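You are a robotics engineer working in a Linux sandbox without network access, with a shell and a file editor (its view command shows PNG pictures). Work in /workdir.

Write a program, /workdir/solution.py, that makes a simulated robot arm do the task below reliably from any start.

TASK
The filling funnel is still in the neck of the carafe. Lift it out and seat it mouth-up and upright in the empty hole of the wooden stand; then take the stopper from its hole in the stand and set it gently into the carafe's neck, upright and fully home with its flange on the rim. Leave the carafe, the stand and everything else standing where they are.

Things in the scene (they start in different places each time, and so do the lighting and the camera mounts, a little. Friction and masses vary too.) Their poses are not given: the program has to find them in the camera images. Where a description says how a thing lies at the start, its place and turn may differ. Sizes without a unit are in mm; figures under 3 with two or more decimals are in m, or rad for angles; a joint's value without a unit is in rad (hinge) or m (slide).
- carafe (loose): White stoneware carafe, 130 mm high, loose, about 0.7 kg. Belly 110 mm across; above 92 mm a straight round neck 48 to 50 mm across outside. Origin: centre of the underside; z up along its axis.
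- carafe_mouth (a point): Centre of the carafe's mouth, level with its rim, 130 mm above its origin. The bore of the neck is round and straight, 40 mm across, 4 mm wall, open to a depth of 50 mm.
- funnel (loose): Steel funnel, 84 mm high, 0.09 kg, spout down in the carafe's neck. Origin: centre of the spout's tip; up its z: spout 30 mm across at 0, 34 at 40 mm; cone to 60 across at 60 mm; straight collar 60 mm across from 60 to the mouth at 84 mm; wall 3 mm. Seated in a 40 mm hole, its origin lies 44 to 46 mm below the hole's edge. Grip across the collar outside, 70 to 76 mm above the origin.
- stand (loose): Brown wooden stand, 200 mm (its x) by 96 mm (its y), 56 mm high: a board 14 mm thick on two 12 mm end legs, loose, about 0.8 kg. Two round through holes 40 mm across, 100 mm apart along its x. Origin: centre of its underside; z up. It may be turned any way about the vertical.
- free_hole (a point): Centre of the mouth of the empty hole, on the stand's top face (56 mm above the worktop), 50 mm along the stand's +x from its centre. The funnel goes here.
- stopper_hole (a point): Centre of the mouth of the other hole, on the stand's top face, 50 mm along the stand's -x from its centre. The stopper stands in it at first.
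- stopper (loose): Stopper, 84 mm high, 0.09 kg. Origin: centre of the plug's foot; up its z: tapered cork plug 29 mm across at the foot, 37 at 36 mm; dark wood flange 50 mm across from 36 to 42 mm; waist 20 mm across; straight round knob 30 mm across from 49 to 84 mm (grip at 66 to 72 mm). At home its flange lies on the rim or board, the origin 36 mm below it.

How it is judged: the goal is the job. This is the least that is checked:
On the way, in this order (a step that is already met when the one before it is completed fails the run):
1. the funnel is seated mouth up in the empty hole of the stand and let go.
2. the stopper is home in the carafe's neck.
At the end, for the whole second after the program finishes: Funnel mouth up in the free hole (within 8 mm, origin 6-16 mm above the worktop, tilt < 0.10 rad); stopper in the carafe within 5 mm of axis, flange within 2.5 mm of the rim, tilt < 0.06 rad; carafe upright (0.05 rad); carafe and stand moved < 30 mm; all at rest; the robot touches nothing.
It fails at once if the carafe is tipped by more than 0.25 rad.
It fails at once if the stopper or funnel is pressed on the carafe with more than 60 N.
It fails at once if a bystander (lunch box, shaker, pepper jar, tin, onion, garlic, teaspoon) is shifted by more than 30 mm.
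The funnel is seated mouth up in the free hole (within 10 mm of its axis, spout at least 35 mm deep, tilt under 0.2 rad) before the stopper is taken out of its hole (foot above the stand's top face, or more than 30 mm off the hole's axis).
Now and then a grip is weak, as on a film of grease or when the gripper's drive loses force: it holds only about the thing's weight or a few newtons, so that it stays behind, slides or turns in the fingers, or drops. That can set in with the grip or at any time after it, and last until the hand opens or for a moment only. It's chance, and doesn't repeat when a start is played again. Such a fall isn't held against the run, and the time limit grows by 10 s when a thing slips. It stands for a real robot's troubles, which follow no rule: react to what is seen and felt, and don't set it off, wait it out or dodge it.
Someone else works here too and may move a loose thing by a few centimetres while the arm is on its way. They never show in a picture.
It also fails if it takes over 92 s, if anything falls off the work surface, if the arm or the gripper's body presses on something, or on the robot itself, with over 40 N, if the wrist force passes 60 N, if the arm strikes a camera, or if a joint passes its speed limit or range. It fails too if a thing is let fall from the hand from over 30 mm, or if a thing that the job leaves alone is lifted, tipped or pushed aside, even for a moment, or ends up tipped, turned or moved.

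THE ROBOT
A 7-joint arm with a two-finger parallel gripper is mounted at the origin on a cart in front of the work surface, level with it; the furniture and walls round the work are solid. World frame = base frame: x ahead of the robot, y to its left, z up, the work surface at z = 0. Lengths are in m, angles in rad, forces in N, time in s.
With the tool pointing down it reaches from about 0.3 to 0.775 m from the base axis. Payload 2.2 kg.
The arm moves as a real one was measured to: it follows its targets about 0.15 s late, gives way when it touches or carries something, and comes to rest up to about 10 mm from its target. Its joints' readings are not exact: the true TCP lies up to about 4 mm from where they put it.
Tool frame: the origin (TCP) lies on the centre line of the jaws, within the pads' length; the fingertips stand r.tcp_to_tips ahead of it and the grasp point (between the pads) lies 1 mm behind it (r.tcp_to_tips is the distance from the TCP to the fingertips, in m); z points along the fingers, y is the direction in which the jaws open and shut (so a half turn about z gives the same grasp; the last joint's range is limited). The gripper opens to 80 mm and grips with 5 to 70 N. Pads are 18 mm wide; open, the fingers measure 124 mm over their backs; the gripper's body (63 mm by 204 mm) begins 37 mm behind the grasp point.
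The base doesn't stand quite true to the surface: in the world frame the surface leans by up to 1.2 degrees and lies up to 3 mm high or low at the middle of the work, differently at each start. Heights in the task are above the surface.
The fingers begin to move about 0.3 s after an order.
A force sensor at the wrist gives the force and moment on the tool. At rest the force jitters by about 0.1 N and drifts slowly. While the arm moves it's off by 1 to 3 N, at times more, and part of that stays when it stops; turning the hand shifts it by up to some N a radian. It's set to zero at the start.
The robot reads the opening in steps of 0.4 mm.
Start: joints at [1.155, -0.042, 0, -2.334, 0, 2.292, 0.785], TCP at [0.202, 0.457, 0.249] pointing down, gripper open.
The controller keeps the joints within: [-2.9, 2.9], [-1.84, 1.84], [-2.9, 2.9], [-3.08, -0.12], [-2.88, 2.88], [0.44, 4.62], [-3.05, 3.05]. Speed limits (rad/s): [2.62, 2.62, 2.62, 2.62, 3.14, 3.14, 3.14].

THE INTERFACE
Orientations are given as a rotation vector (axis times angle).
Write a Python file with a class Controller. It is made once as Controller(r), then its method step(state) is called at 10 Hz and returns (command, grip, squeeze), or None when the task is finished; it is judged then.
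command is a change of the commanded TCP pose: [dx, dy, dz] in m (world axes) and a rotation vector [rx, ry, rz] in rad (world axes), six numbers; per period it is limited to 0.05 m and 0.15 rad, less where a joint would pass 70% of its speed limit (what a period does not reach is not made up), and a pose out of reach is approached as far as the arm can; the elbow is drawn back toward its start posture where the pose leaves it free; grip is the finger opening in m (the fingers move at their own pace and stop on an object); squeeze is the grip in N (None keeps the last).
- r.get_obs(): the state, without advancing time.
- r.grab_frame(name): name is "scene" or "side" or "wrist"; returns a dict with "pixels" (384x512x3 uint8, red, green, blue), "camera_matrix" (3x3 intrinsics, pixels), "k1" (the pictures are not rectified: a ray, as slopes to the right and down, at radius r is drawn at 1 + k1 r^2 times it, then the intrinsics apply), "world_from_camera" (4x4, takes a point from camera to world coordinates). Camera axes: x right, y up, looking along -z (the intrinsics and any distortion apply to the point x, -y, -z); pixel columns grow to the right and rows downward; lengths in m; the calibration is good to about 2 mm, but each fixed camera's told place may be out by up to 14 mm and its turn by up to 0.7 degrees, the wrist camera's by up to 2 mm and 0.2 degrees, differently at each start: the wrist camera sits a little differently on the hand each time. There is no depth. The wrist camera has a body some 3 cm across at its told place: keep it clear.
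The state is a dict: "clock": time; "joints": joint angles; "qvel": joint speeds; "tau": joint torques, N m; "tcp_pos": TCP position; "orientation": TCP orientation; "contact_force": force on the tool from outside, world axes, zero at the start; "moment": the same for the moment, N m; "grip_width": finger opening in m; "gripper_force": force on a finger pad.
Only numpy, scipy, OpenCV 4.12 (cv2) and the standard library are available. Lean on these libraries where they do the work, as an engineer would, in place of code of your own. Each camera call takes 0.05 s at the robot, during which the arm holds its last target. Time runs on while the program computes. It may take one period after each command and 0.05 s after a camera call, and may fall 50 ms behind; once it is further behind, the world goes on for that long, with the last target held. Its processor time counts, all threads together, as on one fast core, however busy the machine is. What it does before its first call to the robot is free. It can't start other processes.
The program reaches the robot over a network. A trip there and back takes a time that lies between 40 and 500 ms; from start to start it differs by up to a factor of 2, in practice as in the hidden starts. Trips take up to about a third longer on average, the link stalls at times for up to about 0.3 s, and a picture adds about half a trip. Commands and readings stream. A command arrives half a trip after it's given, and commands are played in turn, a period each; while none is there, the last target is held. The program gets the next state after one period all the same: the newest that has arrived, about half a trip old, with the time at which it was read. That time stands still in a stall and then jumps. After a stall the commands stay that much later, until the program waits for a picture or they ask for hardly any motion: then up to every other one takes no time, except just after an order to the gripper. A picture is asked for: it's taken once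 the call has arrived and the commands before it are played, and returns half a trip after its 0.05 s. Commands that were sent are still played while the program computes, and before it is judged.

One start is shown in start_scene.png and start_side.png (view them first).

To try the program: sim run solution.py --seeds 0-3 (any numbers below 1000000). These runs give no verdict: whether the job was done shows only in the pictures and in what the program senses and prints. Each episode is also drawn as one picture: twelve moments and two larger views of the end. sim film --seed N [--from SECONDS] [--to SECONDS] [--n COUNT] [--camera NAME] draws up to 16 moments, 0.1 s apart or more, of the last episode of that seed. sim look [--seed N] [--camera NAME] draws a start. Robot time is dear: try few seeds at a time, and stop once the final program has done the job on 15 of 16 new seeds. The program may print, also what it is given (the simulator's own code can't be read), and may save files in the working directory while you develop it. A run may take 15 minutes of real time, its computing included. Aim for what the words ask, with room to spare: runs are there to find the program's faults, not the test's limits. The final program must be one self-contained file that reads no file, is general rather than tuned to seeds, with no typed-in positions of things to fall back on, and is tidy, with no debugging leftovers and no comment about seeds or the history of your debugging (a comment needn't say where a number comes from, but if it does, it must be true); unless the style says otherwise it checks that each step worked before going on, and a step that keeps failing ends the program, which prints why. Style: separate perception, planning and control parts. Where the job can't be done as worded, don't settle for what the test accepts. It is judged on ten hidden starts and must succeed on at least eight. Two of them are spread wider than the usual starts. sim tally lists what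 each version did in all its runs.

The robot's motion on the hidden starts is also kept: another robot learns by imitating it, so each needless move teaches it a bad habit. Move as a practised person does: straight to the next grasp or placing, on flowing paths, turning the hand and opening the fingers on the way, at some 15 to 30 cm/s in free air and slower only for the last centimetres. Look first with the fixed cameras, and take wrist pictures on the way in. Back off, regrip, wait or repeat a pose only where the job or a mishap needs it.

View /workdir/start_scene.png

View /workdir/start_side.png

```bash
cd /workdir; ls -la; sim --help; which sim; python3 -c "import cv2,scipy,numpy;print(cv2.__version__,scipy.__version__,numpy.__version__)"; nproc; pip list 2>/dev/null
```

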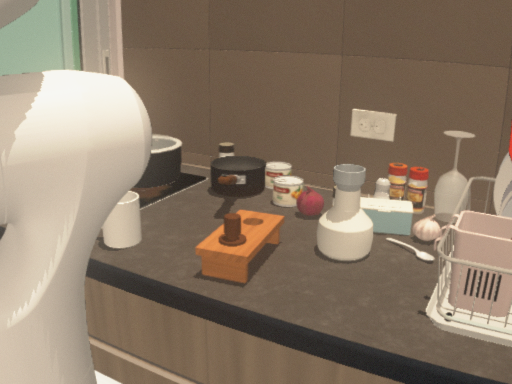

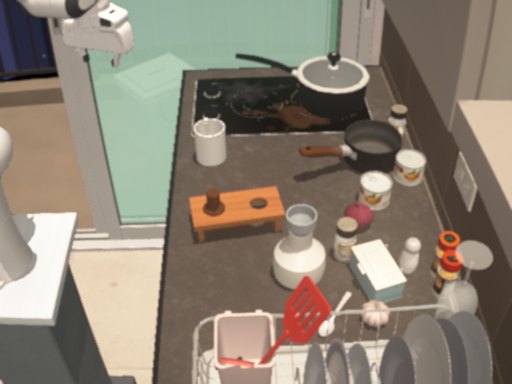

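```text
total 520
drwxr-xr-x  3 agent agent   4096 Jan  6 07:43 .
drwxr-xr-x 23 root  root    4096 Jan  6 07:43 ..
drwxr-xr-x  2 agent agent   4096 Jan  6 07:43 pics
-rw-r--r--  1 agent agent 283029 Jan  1  1970 start_scene.png
-rw-r--r--  1 agent agent 232315 Jan  1  1970 start_side.png
usage: sim [-h] {run,look,film,tally} ...

positional arguments:
  {run,look,film,tally}

options:
  -h, --help            show this help message and exit
/bin/sim
4.12.0 1.16.1 2.3.5
4
```

```bash
cd /workdir; for c in run look film tally; do sim $c --help; done; ls pics; python3 --version; python3 -c "import matplotlib" 
```

```text
usage: sim run [-h] [--seeds SEEDS] [--film] program

positional arguments:
  program

options:
  -h, --help     show this help message and exit
  --seeds SEEDS
  --film
usage: sim look [-h] [--seed SEED] [--camera CAMERA]

options:
  -h, --help       show this help message and exit
  --seed SEED
  --camera CAMERA
usage: sim film [-h] [--seed SEED] [--from START] [--to STOP] [--n N]
                [--camera CAMERA]

options:
  -h, --help       show this help message and exit
  --seed SEED
  --from START
  --to STOP
  --n N
  --camera CAMERA
usage: sim tally [-h] [program]

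positional arguments:
  program

options:
  -h, --help  show this help message and exit
Python 3.13.15
Traceback (most recent call last):
  File "<string>", line 1, in <module>
    import matplotlib
ModuleNotFoundError: No module named 'matplotlib'
```

```bash
cd /workdir; for s in 0 1 2 3; do sim look --seed $s; done; sim look --seed 0 --camera wrist; ls pics
```

```text
picture: /workdir/pics/look_1.png
picture: /workdir/pics/look_2.png
picture: /workdir/pics/look_3.png
picture: /workdir/pics/look_4.png
picture: /workdir/pics/look_5.png
look_1.png
look_2.png
look_3.png
look_4.png
look_5.png
```

View /workdir/pics/look_1.png

View /workdir/pics/look_2.png

View /workdir/pics/look_3.png

View /workdir/pics/look_5.png

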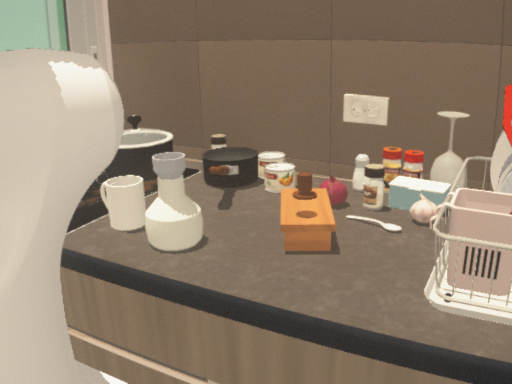

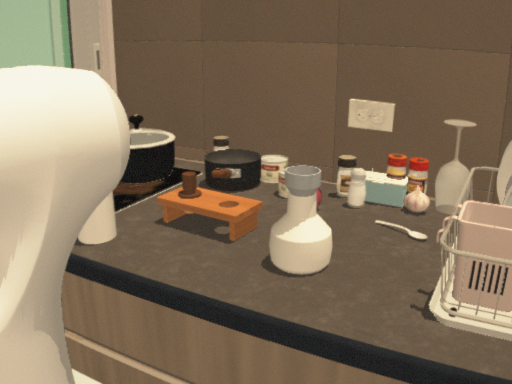

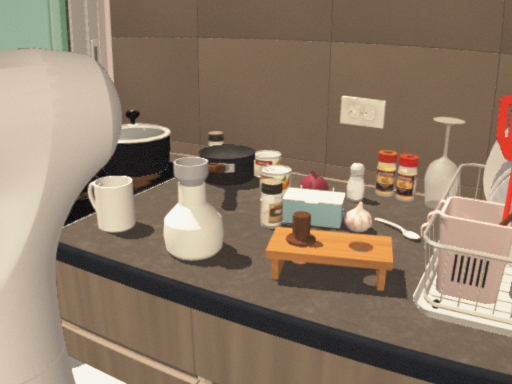

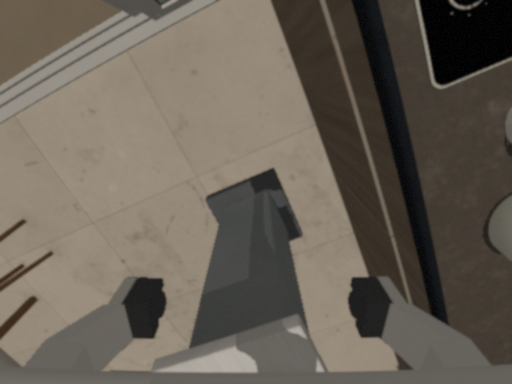

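```bash
cd /workdir; mkdir -p dev data; cat > dev/probe.py <<'E'
import pickle, time, os, numpy as np
class Controller:
    def __init__(s,r):
        s.r=r; d={'obs':r.get_obs()}
        print(d['obs'], r.tcp_to_tips, [a for a in dir(r) if not a.startswith('_')])
        for n in ('scene','side','wrist'):
            d[n]=r.grab_frame(n); print(n,r.get_obs()['clock'],{k:np.round(v,4).tolist() for k,v in d[n].items() if k!='pixels'})
        k=len([f for f in os.listdir('/workdir/data') if f.startswith('start')])
        pickle.dump(d,open('/workdir/data/start_%d.pkl'%time.time_ns(),'wb'))
    def step(s,st):
        print(st['clock']); return None
E
time sim run dev/probe.py --seeds 0-1; ls data
```

```text
seed 0: ran (1.97 s)
  peaks (forces smoothed over 0.04 s; joint_speed as a share of its limit): {'wrist_N': 0.03, 'joint_speed': 0.0}
  printed:
    {'clock': 0.0, 'joints': array([ 1.15489096e+00, -4.26240686e-02,  1.17008839e-04, -2.33728848e+00,
           -3.39847487e-07,  2.29222658e+00,  7.85416906e-01]), 'qvel': array([-3.25491254e-03, -1.68750982e-03, -2.47990742e-03,  2.27869558e-05,
            1.74922969e-03,  5.21318216e-03,  4.57706035e-04]), 'tau': array([ -0.13168403, -27.20812834,  -0.17207102,  21.2438802 ,
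             0.47075469,   2.44355738,   0.04123537]), 'tcp_pos': array([0.20146953, 0.4562969 , 0.24830909]), 'orientation': array([ 2.63101088,  1.71434761, -0.00320245]), 'contact_force': array([0., 0., 0.]), 'moment': array([-0.00160423, -0.00103768, -0.00241302]), 'gripper_force': 0.0, 'grip_width': 0.080514} 0.008 ['Unreachable', 'get_obs', 'grab_frame', 'tcp_to_tips']
    scene 0.1583 {'camera_matrix': [[501.9278, 0.0, 255.8515], [0.0, 501.9278, 193.4117], [0.0, 0.0, 1.0]], 'k1': -0.1761, 'world_from_camera': [[0.4743, 0.3045, -0.826, -0.1855], [-0.8791, 0.1139, -0.4628, -0.3585], [-0.0469, 0.9457, 0.3217, 0.3997], [0.0, 0.0, 0.0, 1.0]]}
    side 0.4167 {'camera_matrix': [[613.3332, 0.0, 253.4746], [0.0, 613.3332, 190.148], [0.0, 0.0, 1.0]], 'k1': -0.323, 'world_from_camera': [[0.9987, 0.0471, -0.0174, 0.5469], [-0.0435, 0.6384, -0.7685, -0.9258], [-0.0251, 0.7683, 0.6396, 0.9393], [0.0, 0.0, 0.0, 1.0]]}
    wrist 0.6083 {'camera_matrix': [[268.157, 0.0, 256.1978], [0.0, 268.157, 191.2484], [0.0, 0.0, 1.0]], 'k1': -0.0385, 'world_from_camera': [[0.9147, 0.3752, 0.1501, 0.2337], [-0.4041, 0.8495, 0.3391, 0.5294], [-0.0003, -0.3709, 0.9287, 0.3323], [0.0, 0.0, 0.0, 1.0]]}
    0.6083
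seed 1: ran (2.02 s)
  peaks (forces smoothed over 0.04 s; joint_speed as a share of its limit): {'wrist_N': 0.04, 'joint_speed': 0.0}
  printed:
    {'clock': 0.0, 'joints': array([ 1.15490171e+00, -4.26052515e-02,  1.02250927e-04, -2.33728863e+00,
            3.14066392e-06,  2.29225194e+00,  7.85395436e-01]), 'qvel': array([-0.00280697, -0.00045109,  0.00354231,  0.00288036,  0.00205271,
            0.00267018,  0.00144554]), 'tau': array([ -0.41650907, -26.80552514,  -0.46064986,  21.43638359,
             0.48524792,   2.47578215,   0.04074448]), 'tcp_pos': array([0.20147248, 0.45629965, 0.24830186]), 'orientation': array([ 2.63100309,  1.71437099, -0.00319685]), 'contact_force': array([0., 0., 0.]), 'moment': array([ 0.00238119, -0.00544806,  0.00161186]), 'gripper_force': 0.0, 'grip_width': 0.080514} 0.008 ['Unreachable', 'get_obs', 'grab_frame', 'tcp_to_tips']
    scene 0.1667 {'camera_matrix': [[501.9278, 0.0, 255.8515], [0.0, 501.9278, 193.4117], [0.0, 0.0, 1.0]], 'k1': -0.1761, 'world_from_camera': [[0.4858, 0.302, -0.8202, -0.1593], [-0.874, 0.153, -0.4613, -0.3329], [-0.0138, 0.9409, 0.3383, 0.4094], [0.0, 0.0, 0.0, 1.0]]}
    side 0.4333 {'camera_matrix': [[613.3332, 0.0, 253.4746], [0.0, 613.3332, 190.148], [0.0, 0.0, 1.0]], 'k1': -0.323, 'world_from_camera': [[0.9993, 0.0372, 0.0016, 0.5805], [-0.0239, 0.6746, -0.7378, -0.9101], [-0.0285, 0.7373, 0.675, 0.9732], [0.0, 0.0, 0.0, 1.0]]}
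    wrist 0.6667 {'camera_matrix': [[268.157, 0.0, 256.1978], [0.0, 268.157, 191.2484], [0.0, 0.0, 1.0]], 'k1': -0.0385, 'world_from_camera': [[0.9147, 0.3752, 0.1501, 0.2337], [-0.4041, 0.8495, 0.3391, 0.5294], [-0.0003, -0.3709, 0.9287, 0.3323], [0.0, 0.0, 0.0, 1.0]]}
    0.6667
2 run
start_1799221545747759935.pkl
start_1799221545783323762.pkl

real	0m6.675s
user	0m0.027s
sys	0m0.008s
```

```bash
cd /workdir; rm data/*; sed -i '/print(/{/d\[n\]/!d}' dev/probe.py; cat > dev/probe.py <<'E'
import pickle
class Controller:
    def __init__(s,r):
        d={'obs':r.get_obs()}
        for n in ('scene','side','wrist'):
            d[n]=r.grab_frame(n)
        print(r.get_obs()['clock'])
        pickle.dump(d,open('/workdir/data/tmp.pkl','wb'))
    def step(s,st):
        return None
E
for s in $(seq 0 15); do sim run dev/probe.py --seeds $s | sed -n '1p;4p' | tr '\n' ' '; echo; mv data/tmp.pkl data/start_$s.pkl; done
cat > dev/mont.py <<'E'
import pickle,cv2,numpy as np
for cam in ('scene','side'):
    ims=[pickle.load(open(f'data/start_{s}.pkl','rb'))[cam]['pixels'][:,:,::-1] for s in range(16)]
    cv2.imwrite(f'pics/m_{cam}.png',np.vstack([np.hstack(ims[i*4:i*4+4]) for i in range(4)]))
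E
python3 dev/mont.py
```

View /workdir/pics/m_scene.png

View /workdir/pics/m_side.png

```text
seed 0: ran (1.97 s)     0.6083 
seed 1: ran (2.02 s)     0.6667 
seed 2: ran (1.92 s)     0.5667 
seed 3: ran (1.98 s)     0.625 
seed 4: ran (2.07 s)     0.7 
seed 5: ran (2.05 s)     0.7 
seed 6: ran (1.8 s)     0.4583 
seed 7: ran (1.82 s)     0.4833 
seed 8: ran (1.82 s)     0.4833 
seed 9: ran (1.83 s)     0.4917 
seed 10: ran (1.82 s)     0.475 
seed 11: ran (1.89 s)     0.55 
seed 12: ran (2.0 s)     0.6417 
seed 13: ran (1.98 s)     0.625 
seed 14: ran (1.84 s)     0.4917 
seed 15: ran (1.99 s)     0.6417
```

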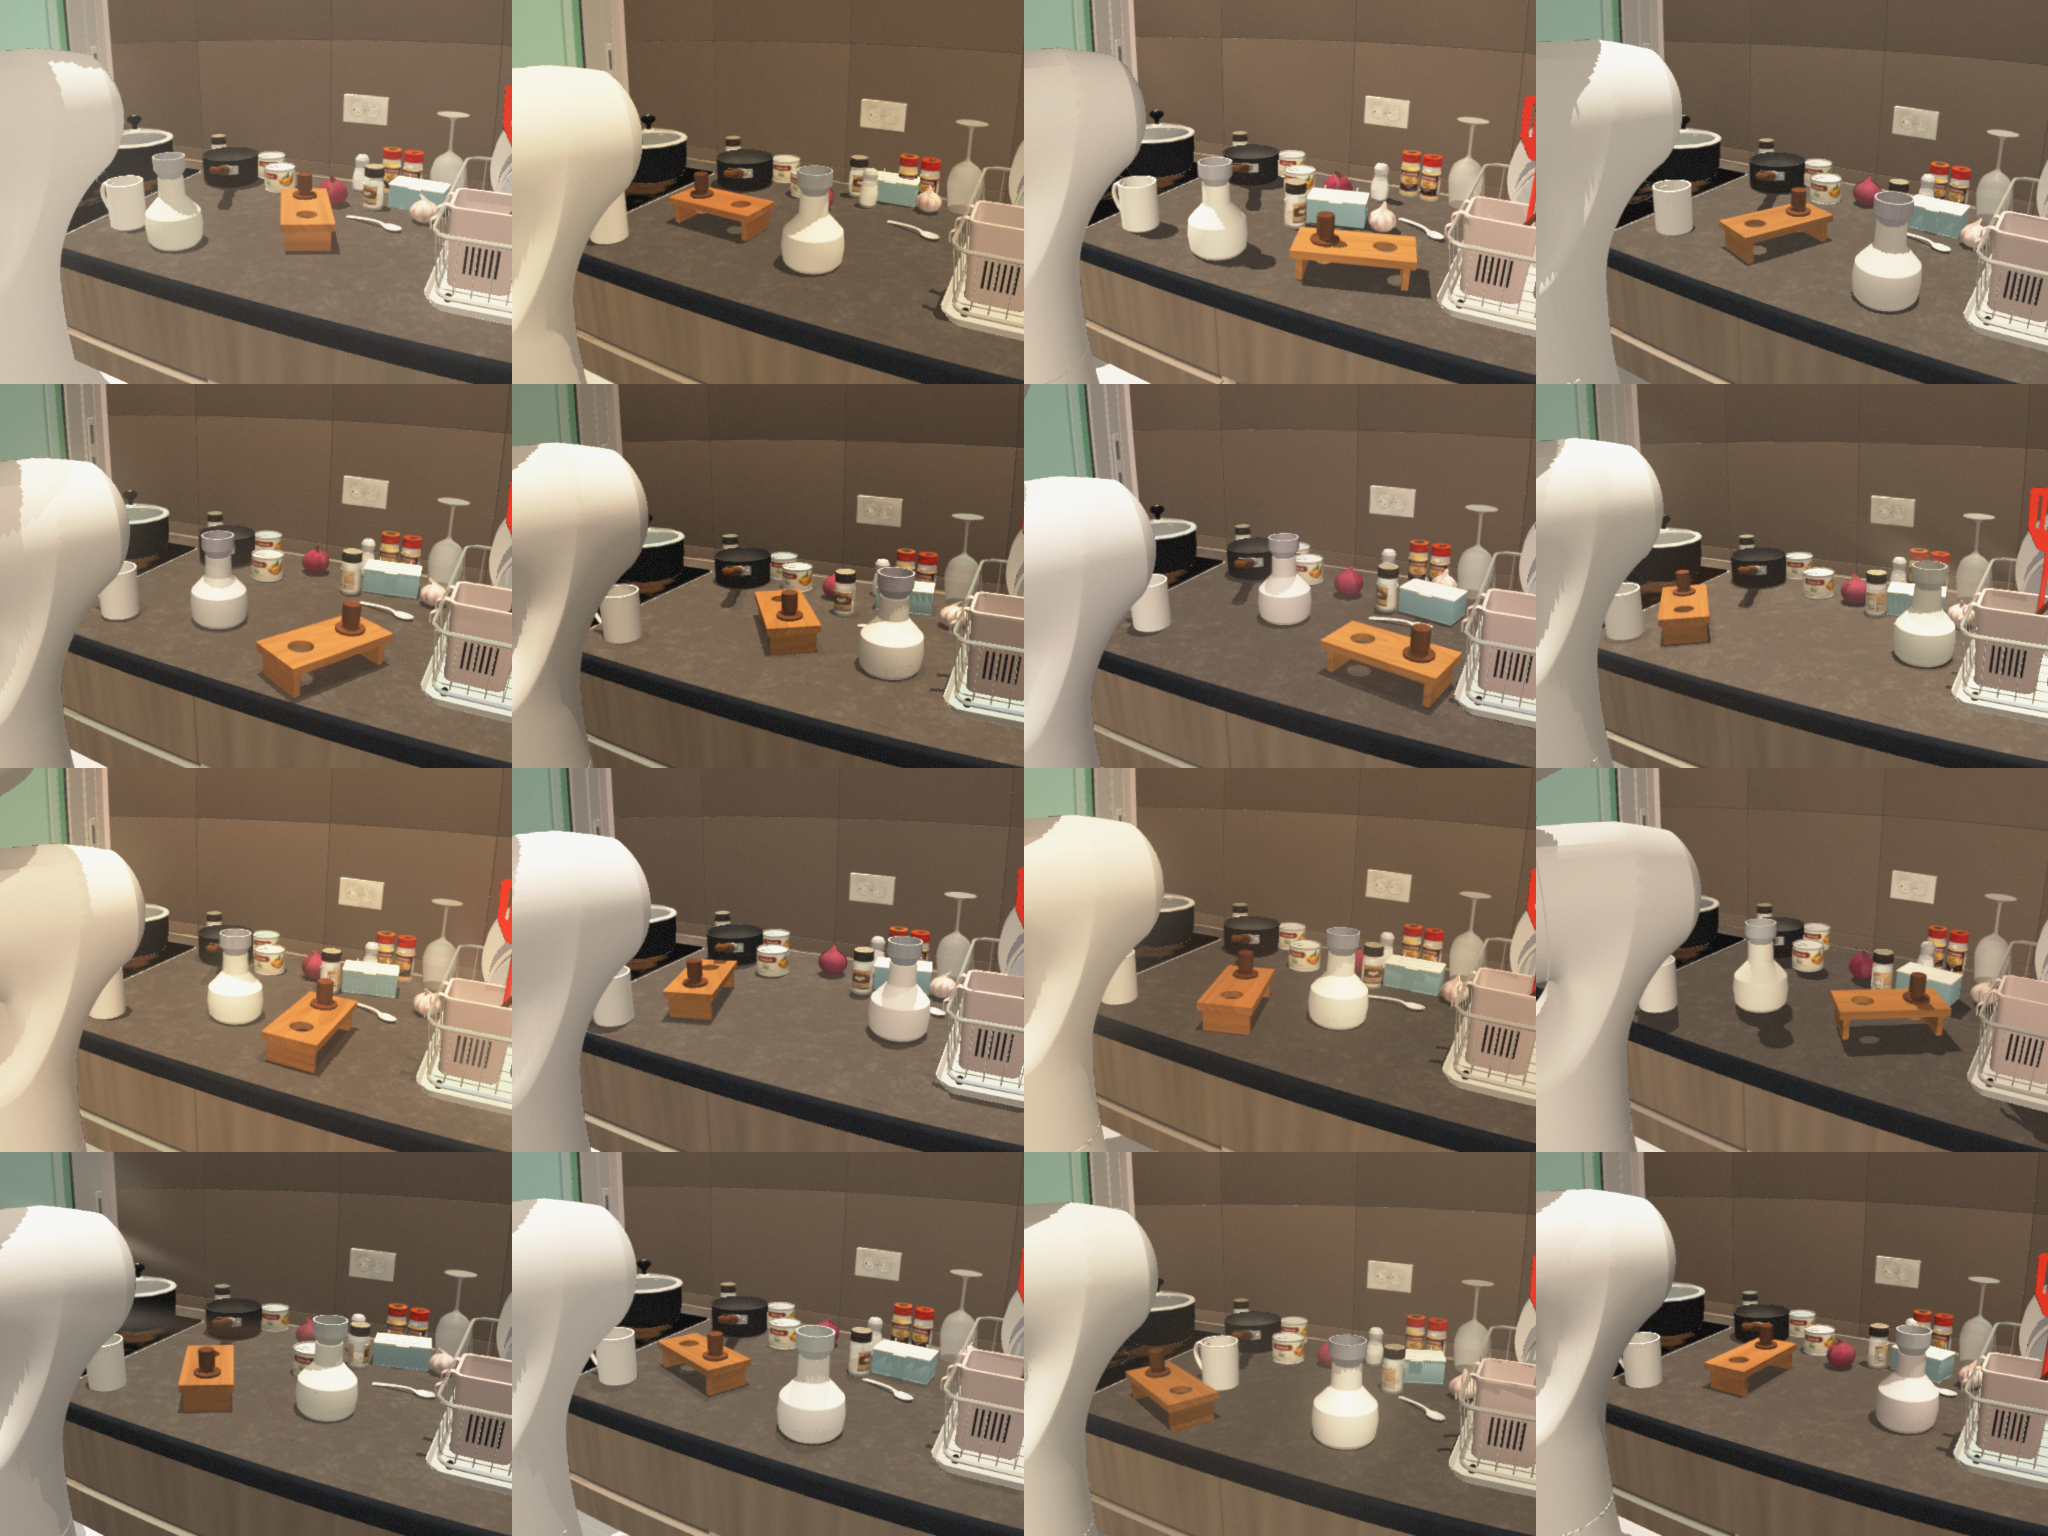

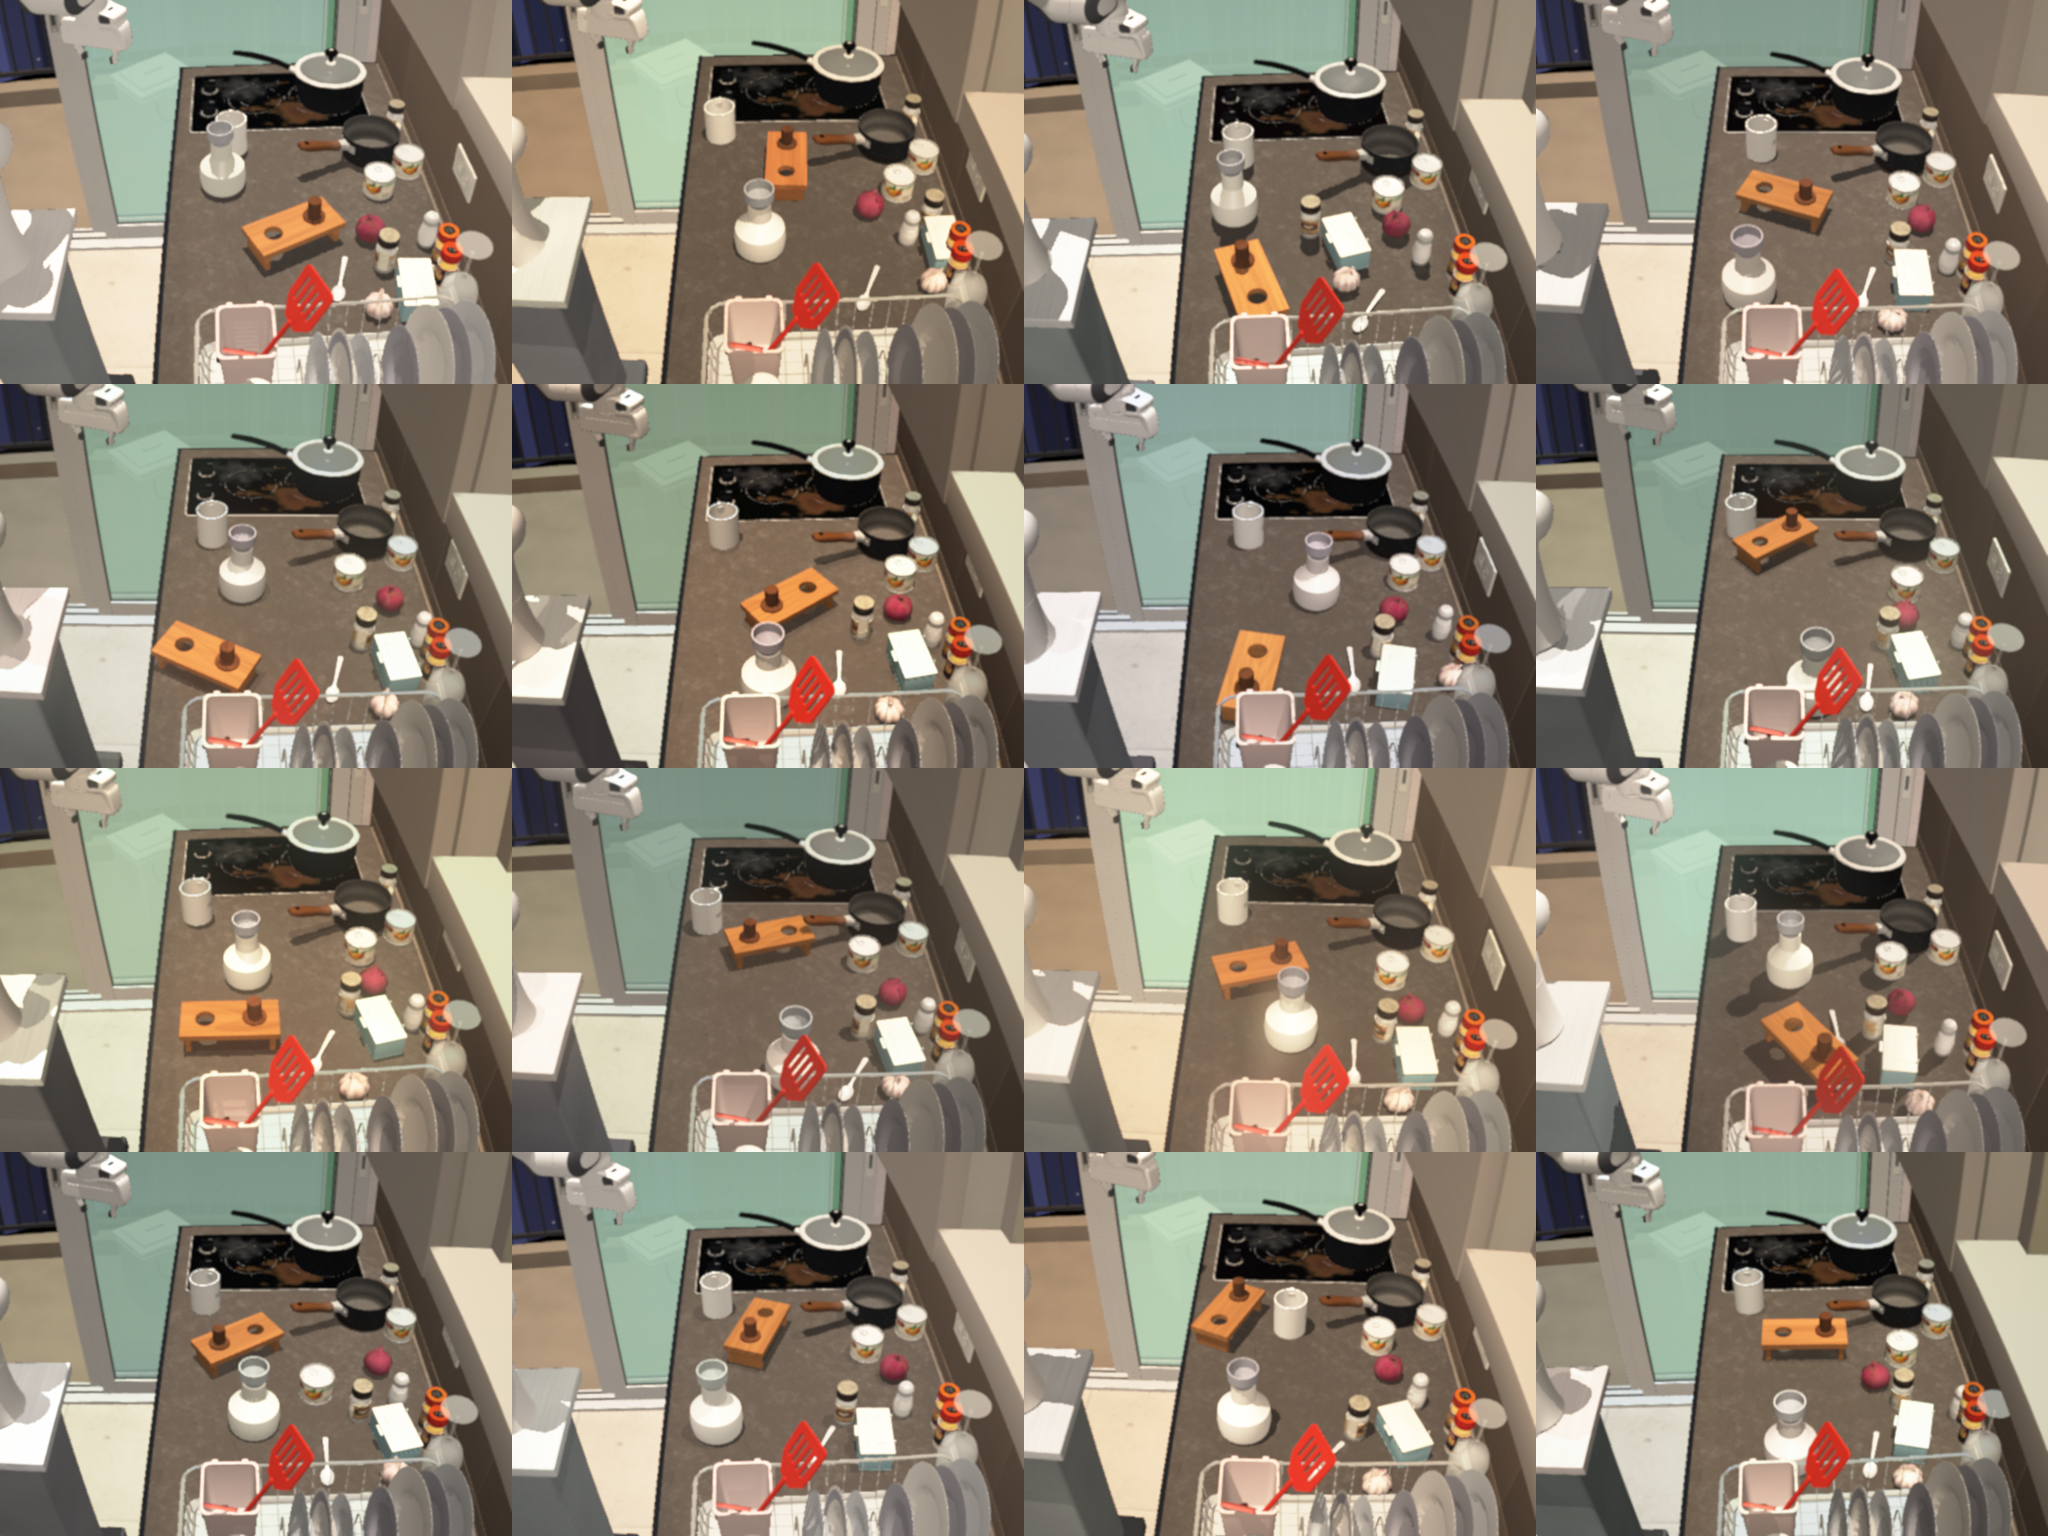

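```bash
cd /workdir; cat > dev/cam.py <<'E'
import numpy as np, cv2, pickle
class View:
    def __init__(s,f):
        s.rgb=f['pixels']; s.K=np.asarray(f['camera_matrix']); s.k1=f['k1']; T=np.asarray(f['world_from_camera'])
        s.R=T[:3,:3]*[1,-1,-1]; s.c=T[:3,3]
    def project(s,P):
        q=(np.asarray(P)-s.c)@s.R; m=q[...,:2]/q[...,2:]; r2=(m*m).sum(-1,keepdims=True)
        return m*(1+s.k1*r2)*[s.K[0,0],s.K[1,1]]+s.K[:2,2]
    def ray(s,px):
        m=cv2.undistortPoints(np.array(px,float).reshape(-1,1,2),s.K,np.array([s.k1,0,0,0.])).reshape(-1,2)
        d=np.c_[m,np.ones(len(m))]@s.R.T; return d/np.linalg.norm(d,axis=1,keepdims=True)
def tri(vs,ps):
    A=0;b=0
    for v,p in zip(vs,ps):
        d=v.ray(p)[0];M=np.eye(3)-np.outer(d,d);A=A+M;b=b+M@v.c
    return np.linalg.solve(A,b)
def load(s):
    d=pickle.load(open(f'/workdir/data/start_{s}.pkl','rb')); return View(d['scene']),View(d['side'])
E
cat > dev/z.py <<'E'
from cam import *
a,b=load(2)
cv2.imwrite('pics/z1.png',cv2.resize(a.rgb[80:330,60:512,::-1],None,fx=4,fy=4,interpolation=cv2.INTER_CUBIC))
cv2.imwrite('pics/z2.png',cv2.resize(b.rgb[100:384,160:512,::-1],None,fx=4,fy=4,interpolation=cv2.INTER_CUBIC))
E
python3 dev/z.py
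```

View /workdir/pics/z1.png

View /workdir/pics/z2.png

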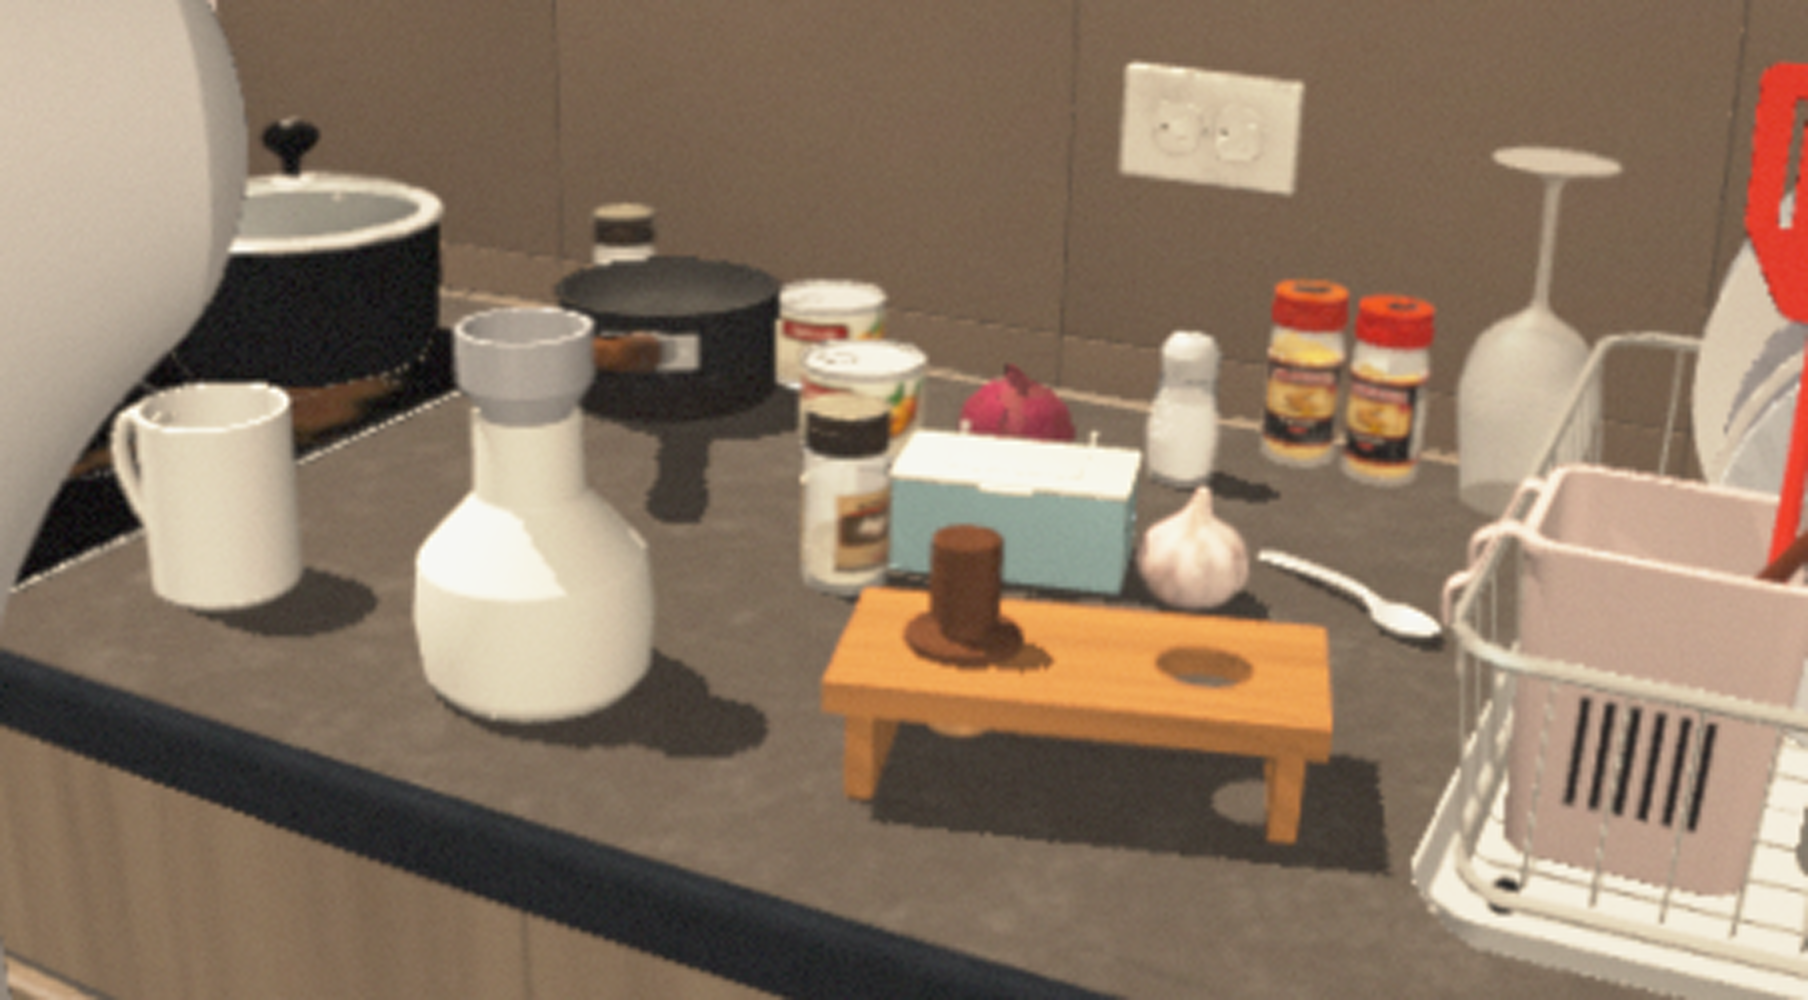

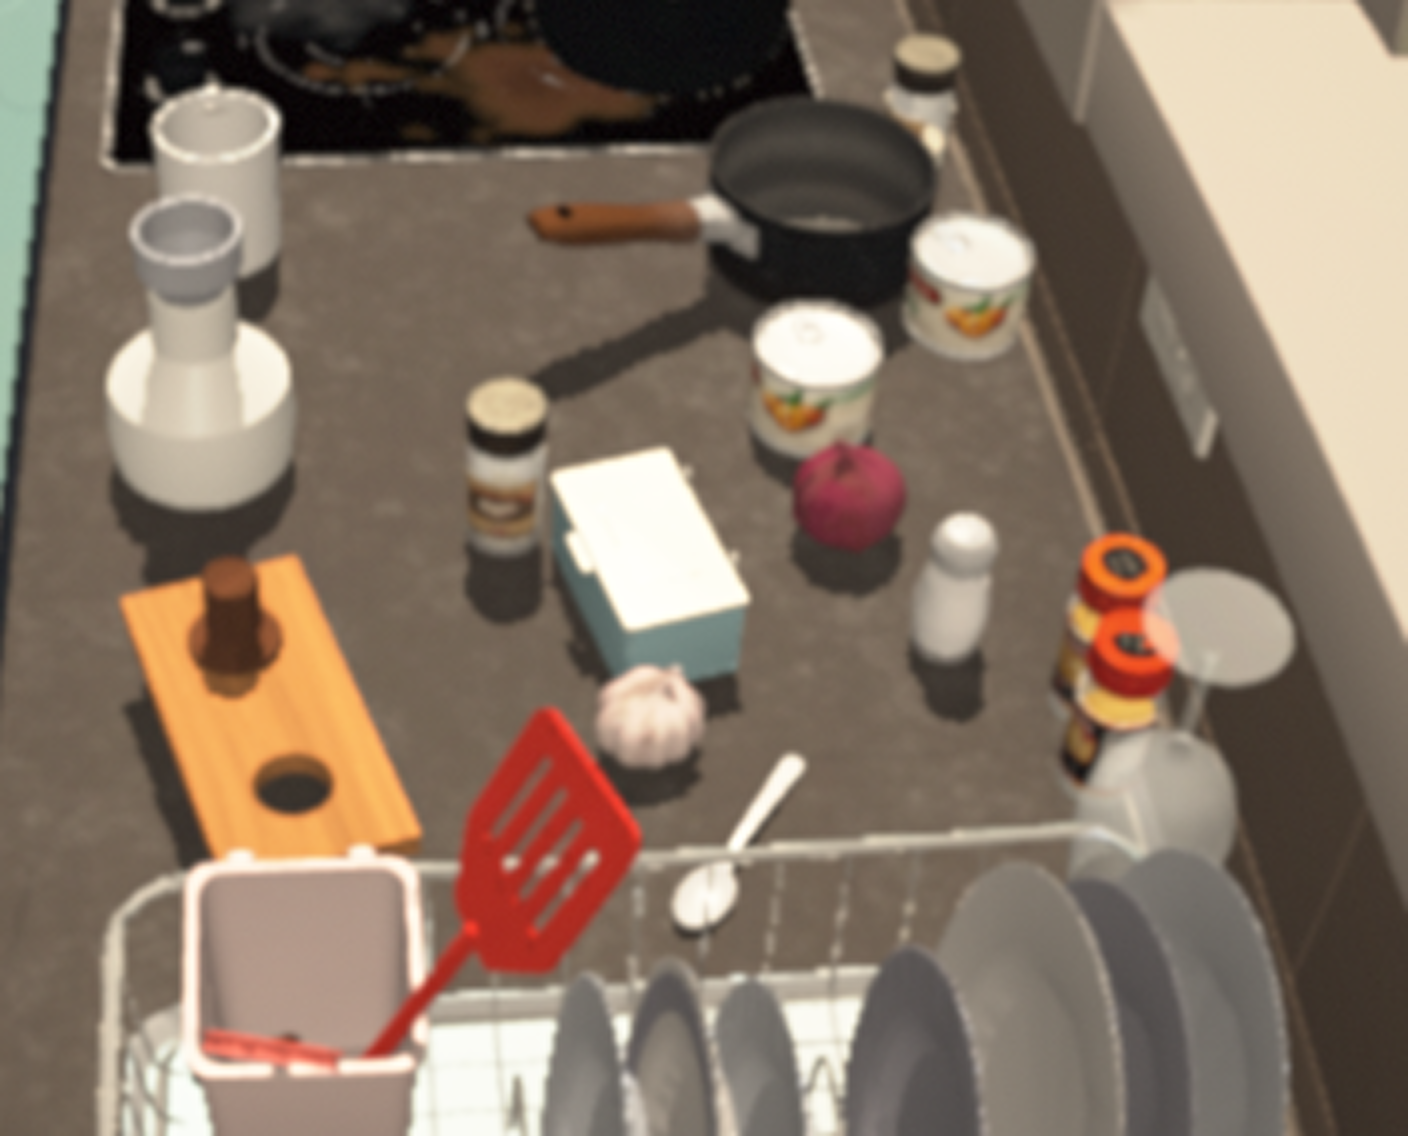

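```bash
cd /workdir; cat > dev/z.py <<'E'
from cam import *
a,b=load(2)
A=lambda x,y:((x+.5)/4-.5+60,(y+.5)/4-.5+80); B=lambda x,y:((x+.5)/4-.5+160,(y+.5)/4-.5+100)
for n,p,q in [('funnel',A(523,327),B(187,230)),('mug',A(212,407),B(216,127)),('knob',A(967,537),B(230,577)),('hole',A(1204,665),B(293,784)),('pepper',A(848,405),B(507,402)),('spat',A(1775,68),B(550,712)),('holder near',A(1525,535),B(195,872)),('holder far',A(1575,470),B(410,868)),('glass',A(1557,162),B(1218,627)),('handle',A(610,352),B(532,218)),('rack far',A(1610,340),B(1100,828)),('racknear',A(1460,625),B(130,900)),('shaker',A(1190,335),B(965,525))]:
    print(n,tri([a,b],[p,q]).round(3))
c=tri([a,b],[A(523,327),B(187,230)])
# carafe profile
d=c-a.c; d[2]=0; n=np.array([-d[1],d[0],0])/np.linalg.norm(d)
for p in [A(475,410),A(475,492),A(420,560),A(414,600),A(422,665),A(582,410),A(584,488),A(648,545),A(654,600),A(650,660)]:
    r=a.ray(p)[0]; t=(d@(c-a.c))/(d@r); P=a.c+t*r-c; print(round(P@n,4),round(P[2]+.169,4))
for s in range(16):
    a,b=load(s);print(a.c.round(3),b.c.round(3))
E
python3 dev/z.py
```

```text
funnel [0.5   0.168 0.162]
mug [0.509 0.376 0.093]
knob [ 0.522 -0.037  0.092]
hole [ 0.551 -0.133  0.042]
pepper [0.673 0.096 0.089]
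spat [ 0.65  -0.324  0.295]
holder near [ 0.511 -0.263  0.136]
holder far [ 0.602 -0.266  0.135]
glass [ 0.969 -0.201  0.193]
handle [0.701 0.262 0.091]
rack far [ 0.919 -0.244  0.108]
racknear [ 0.48  -0.25   0.107]
shaker [ 0.909 -0.008  0.082]
0.0229 0.1307
0.0254 0.0917
0.0527 0.0602
0.057 0.0405
0.0558 0.0074
-0.0251 0.1279
-0.0243 0.0906
-0.0526 0.0607
-0.0544 0.0329
-0.0513 0.0022
[-0.185 -0.359  0.4  ] [ 0.547 -0.926  0.939]
[-0.159 -0.333  0.409] [ 0.581 -0.91   0.973]
[-0.194 -0.353  0.393] [ 0.568 -0.925  0.954]
[-0.189 -0.337  0.387] [ 0.527 -0.916  0.958]
[-0.17  -0.325  0.439] [ 0.565 -0.909  0.98 ]
[-0.175 -0.328  0.392] [ 0.571 -0.939  0.944]
[-0.16  -0.321  0.438] [ 0.56  -0.916  0.978]
[-0.205 -0.347  0.381] [ 0.538 -0.945  0.931]
[-0.193 -0.329  0.422] [ 0.58  -0.91   0.972]
[-0.189 -0.315  0.411] [ 0.577 -0.926  0.959]
[-0.193 -0.329  0.407] [ 0.573 -0.895  0.947]
[-0.203 -0.325  0.41 ] [ 0.547 -0.912  0.965]
[-0.176 -0.328  0.405] [ 0.554 -0.913  0.985]
[-0.18  -0.332  0.406] [ 0.585 -0.938  0.954]
[-0.186 -0.329  0.392] [ 0.57  -0.894  0.96 ]
[-0.208 -0.345  0.378] [ 0.575 -0.942  0.949]
```

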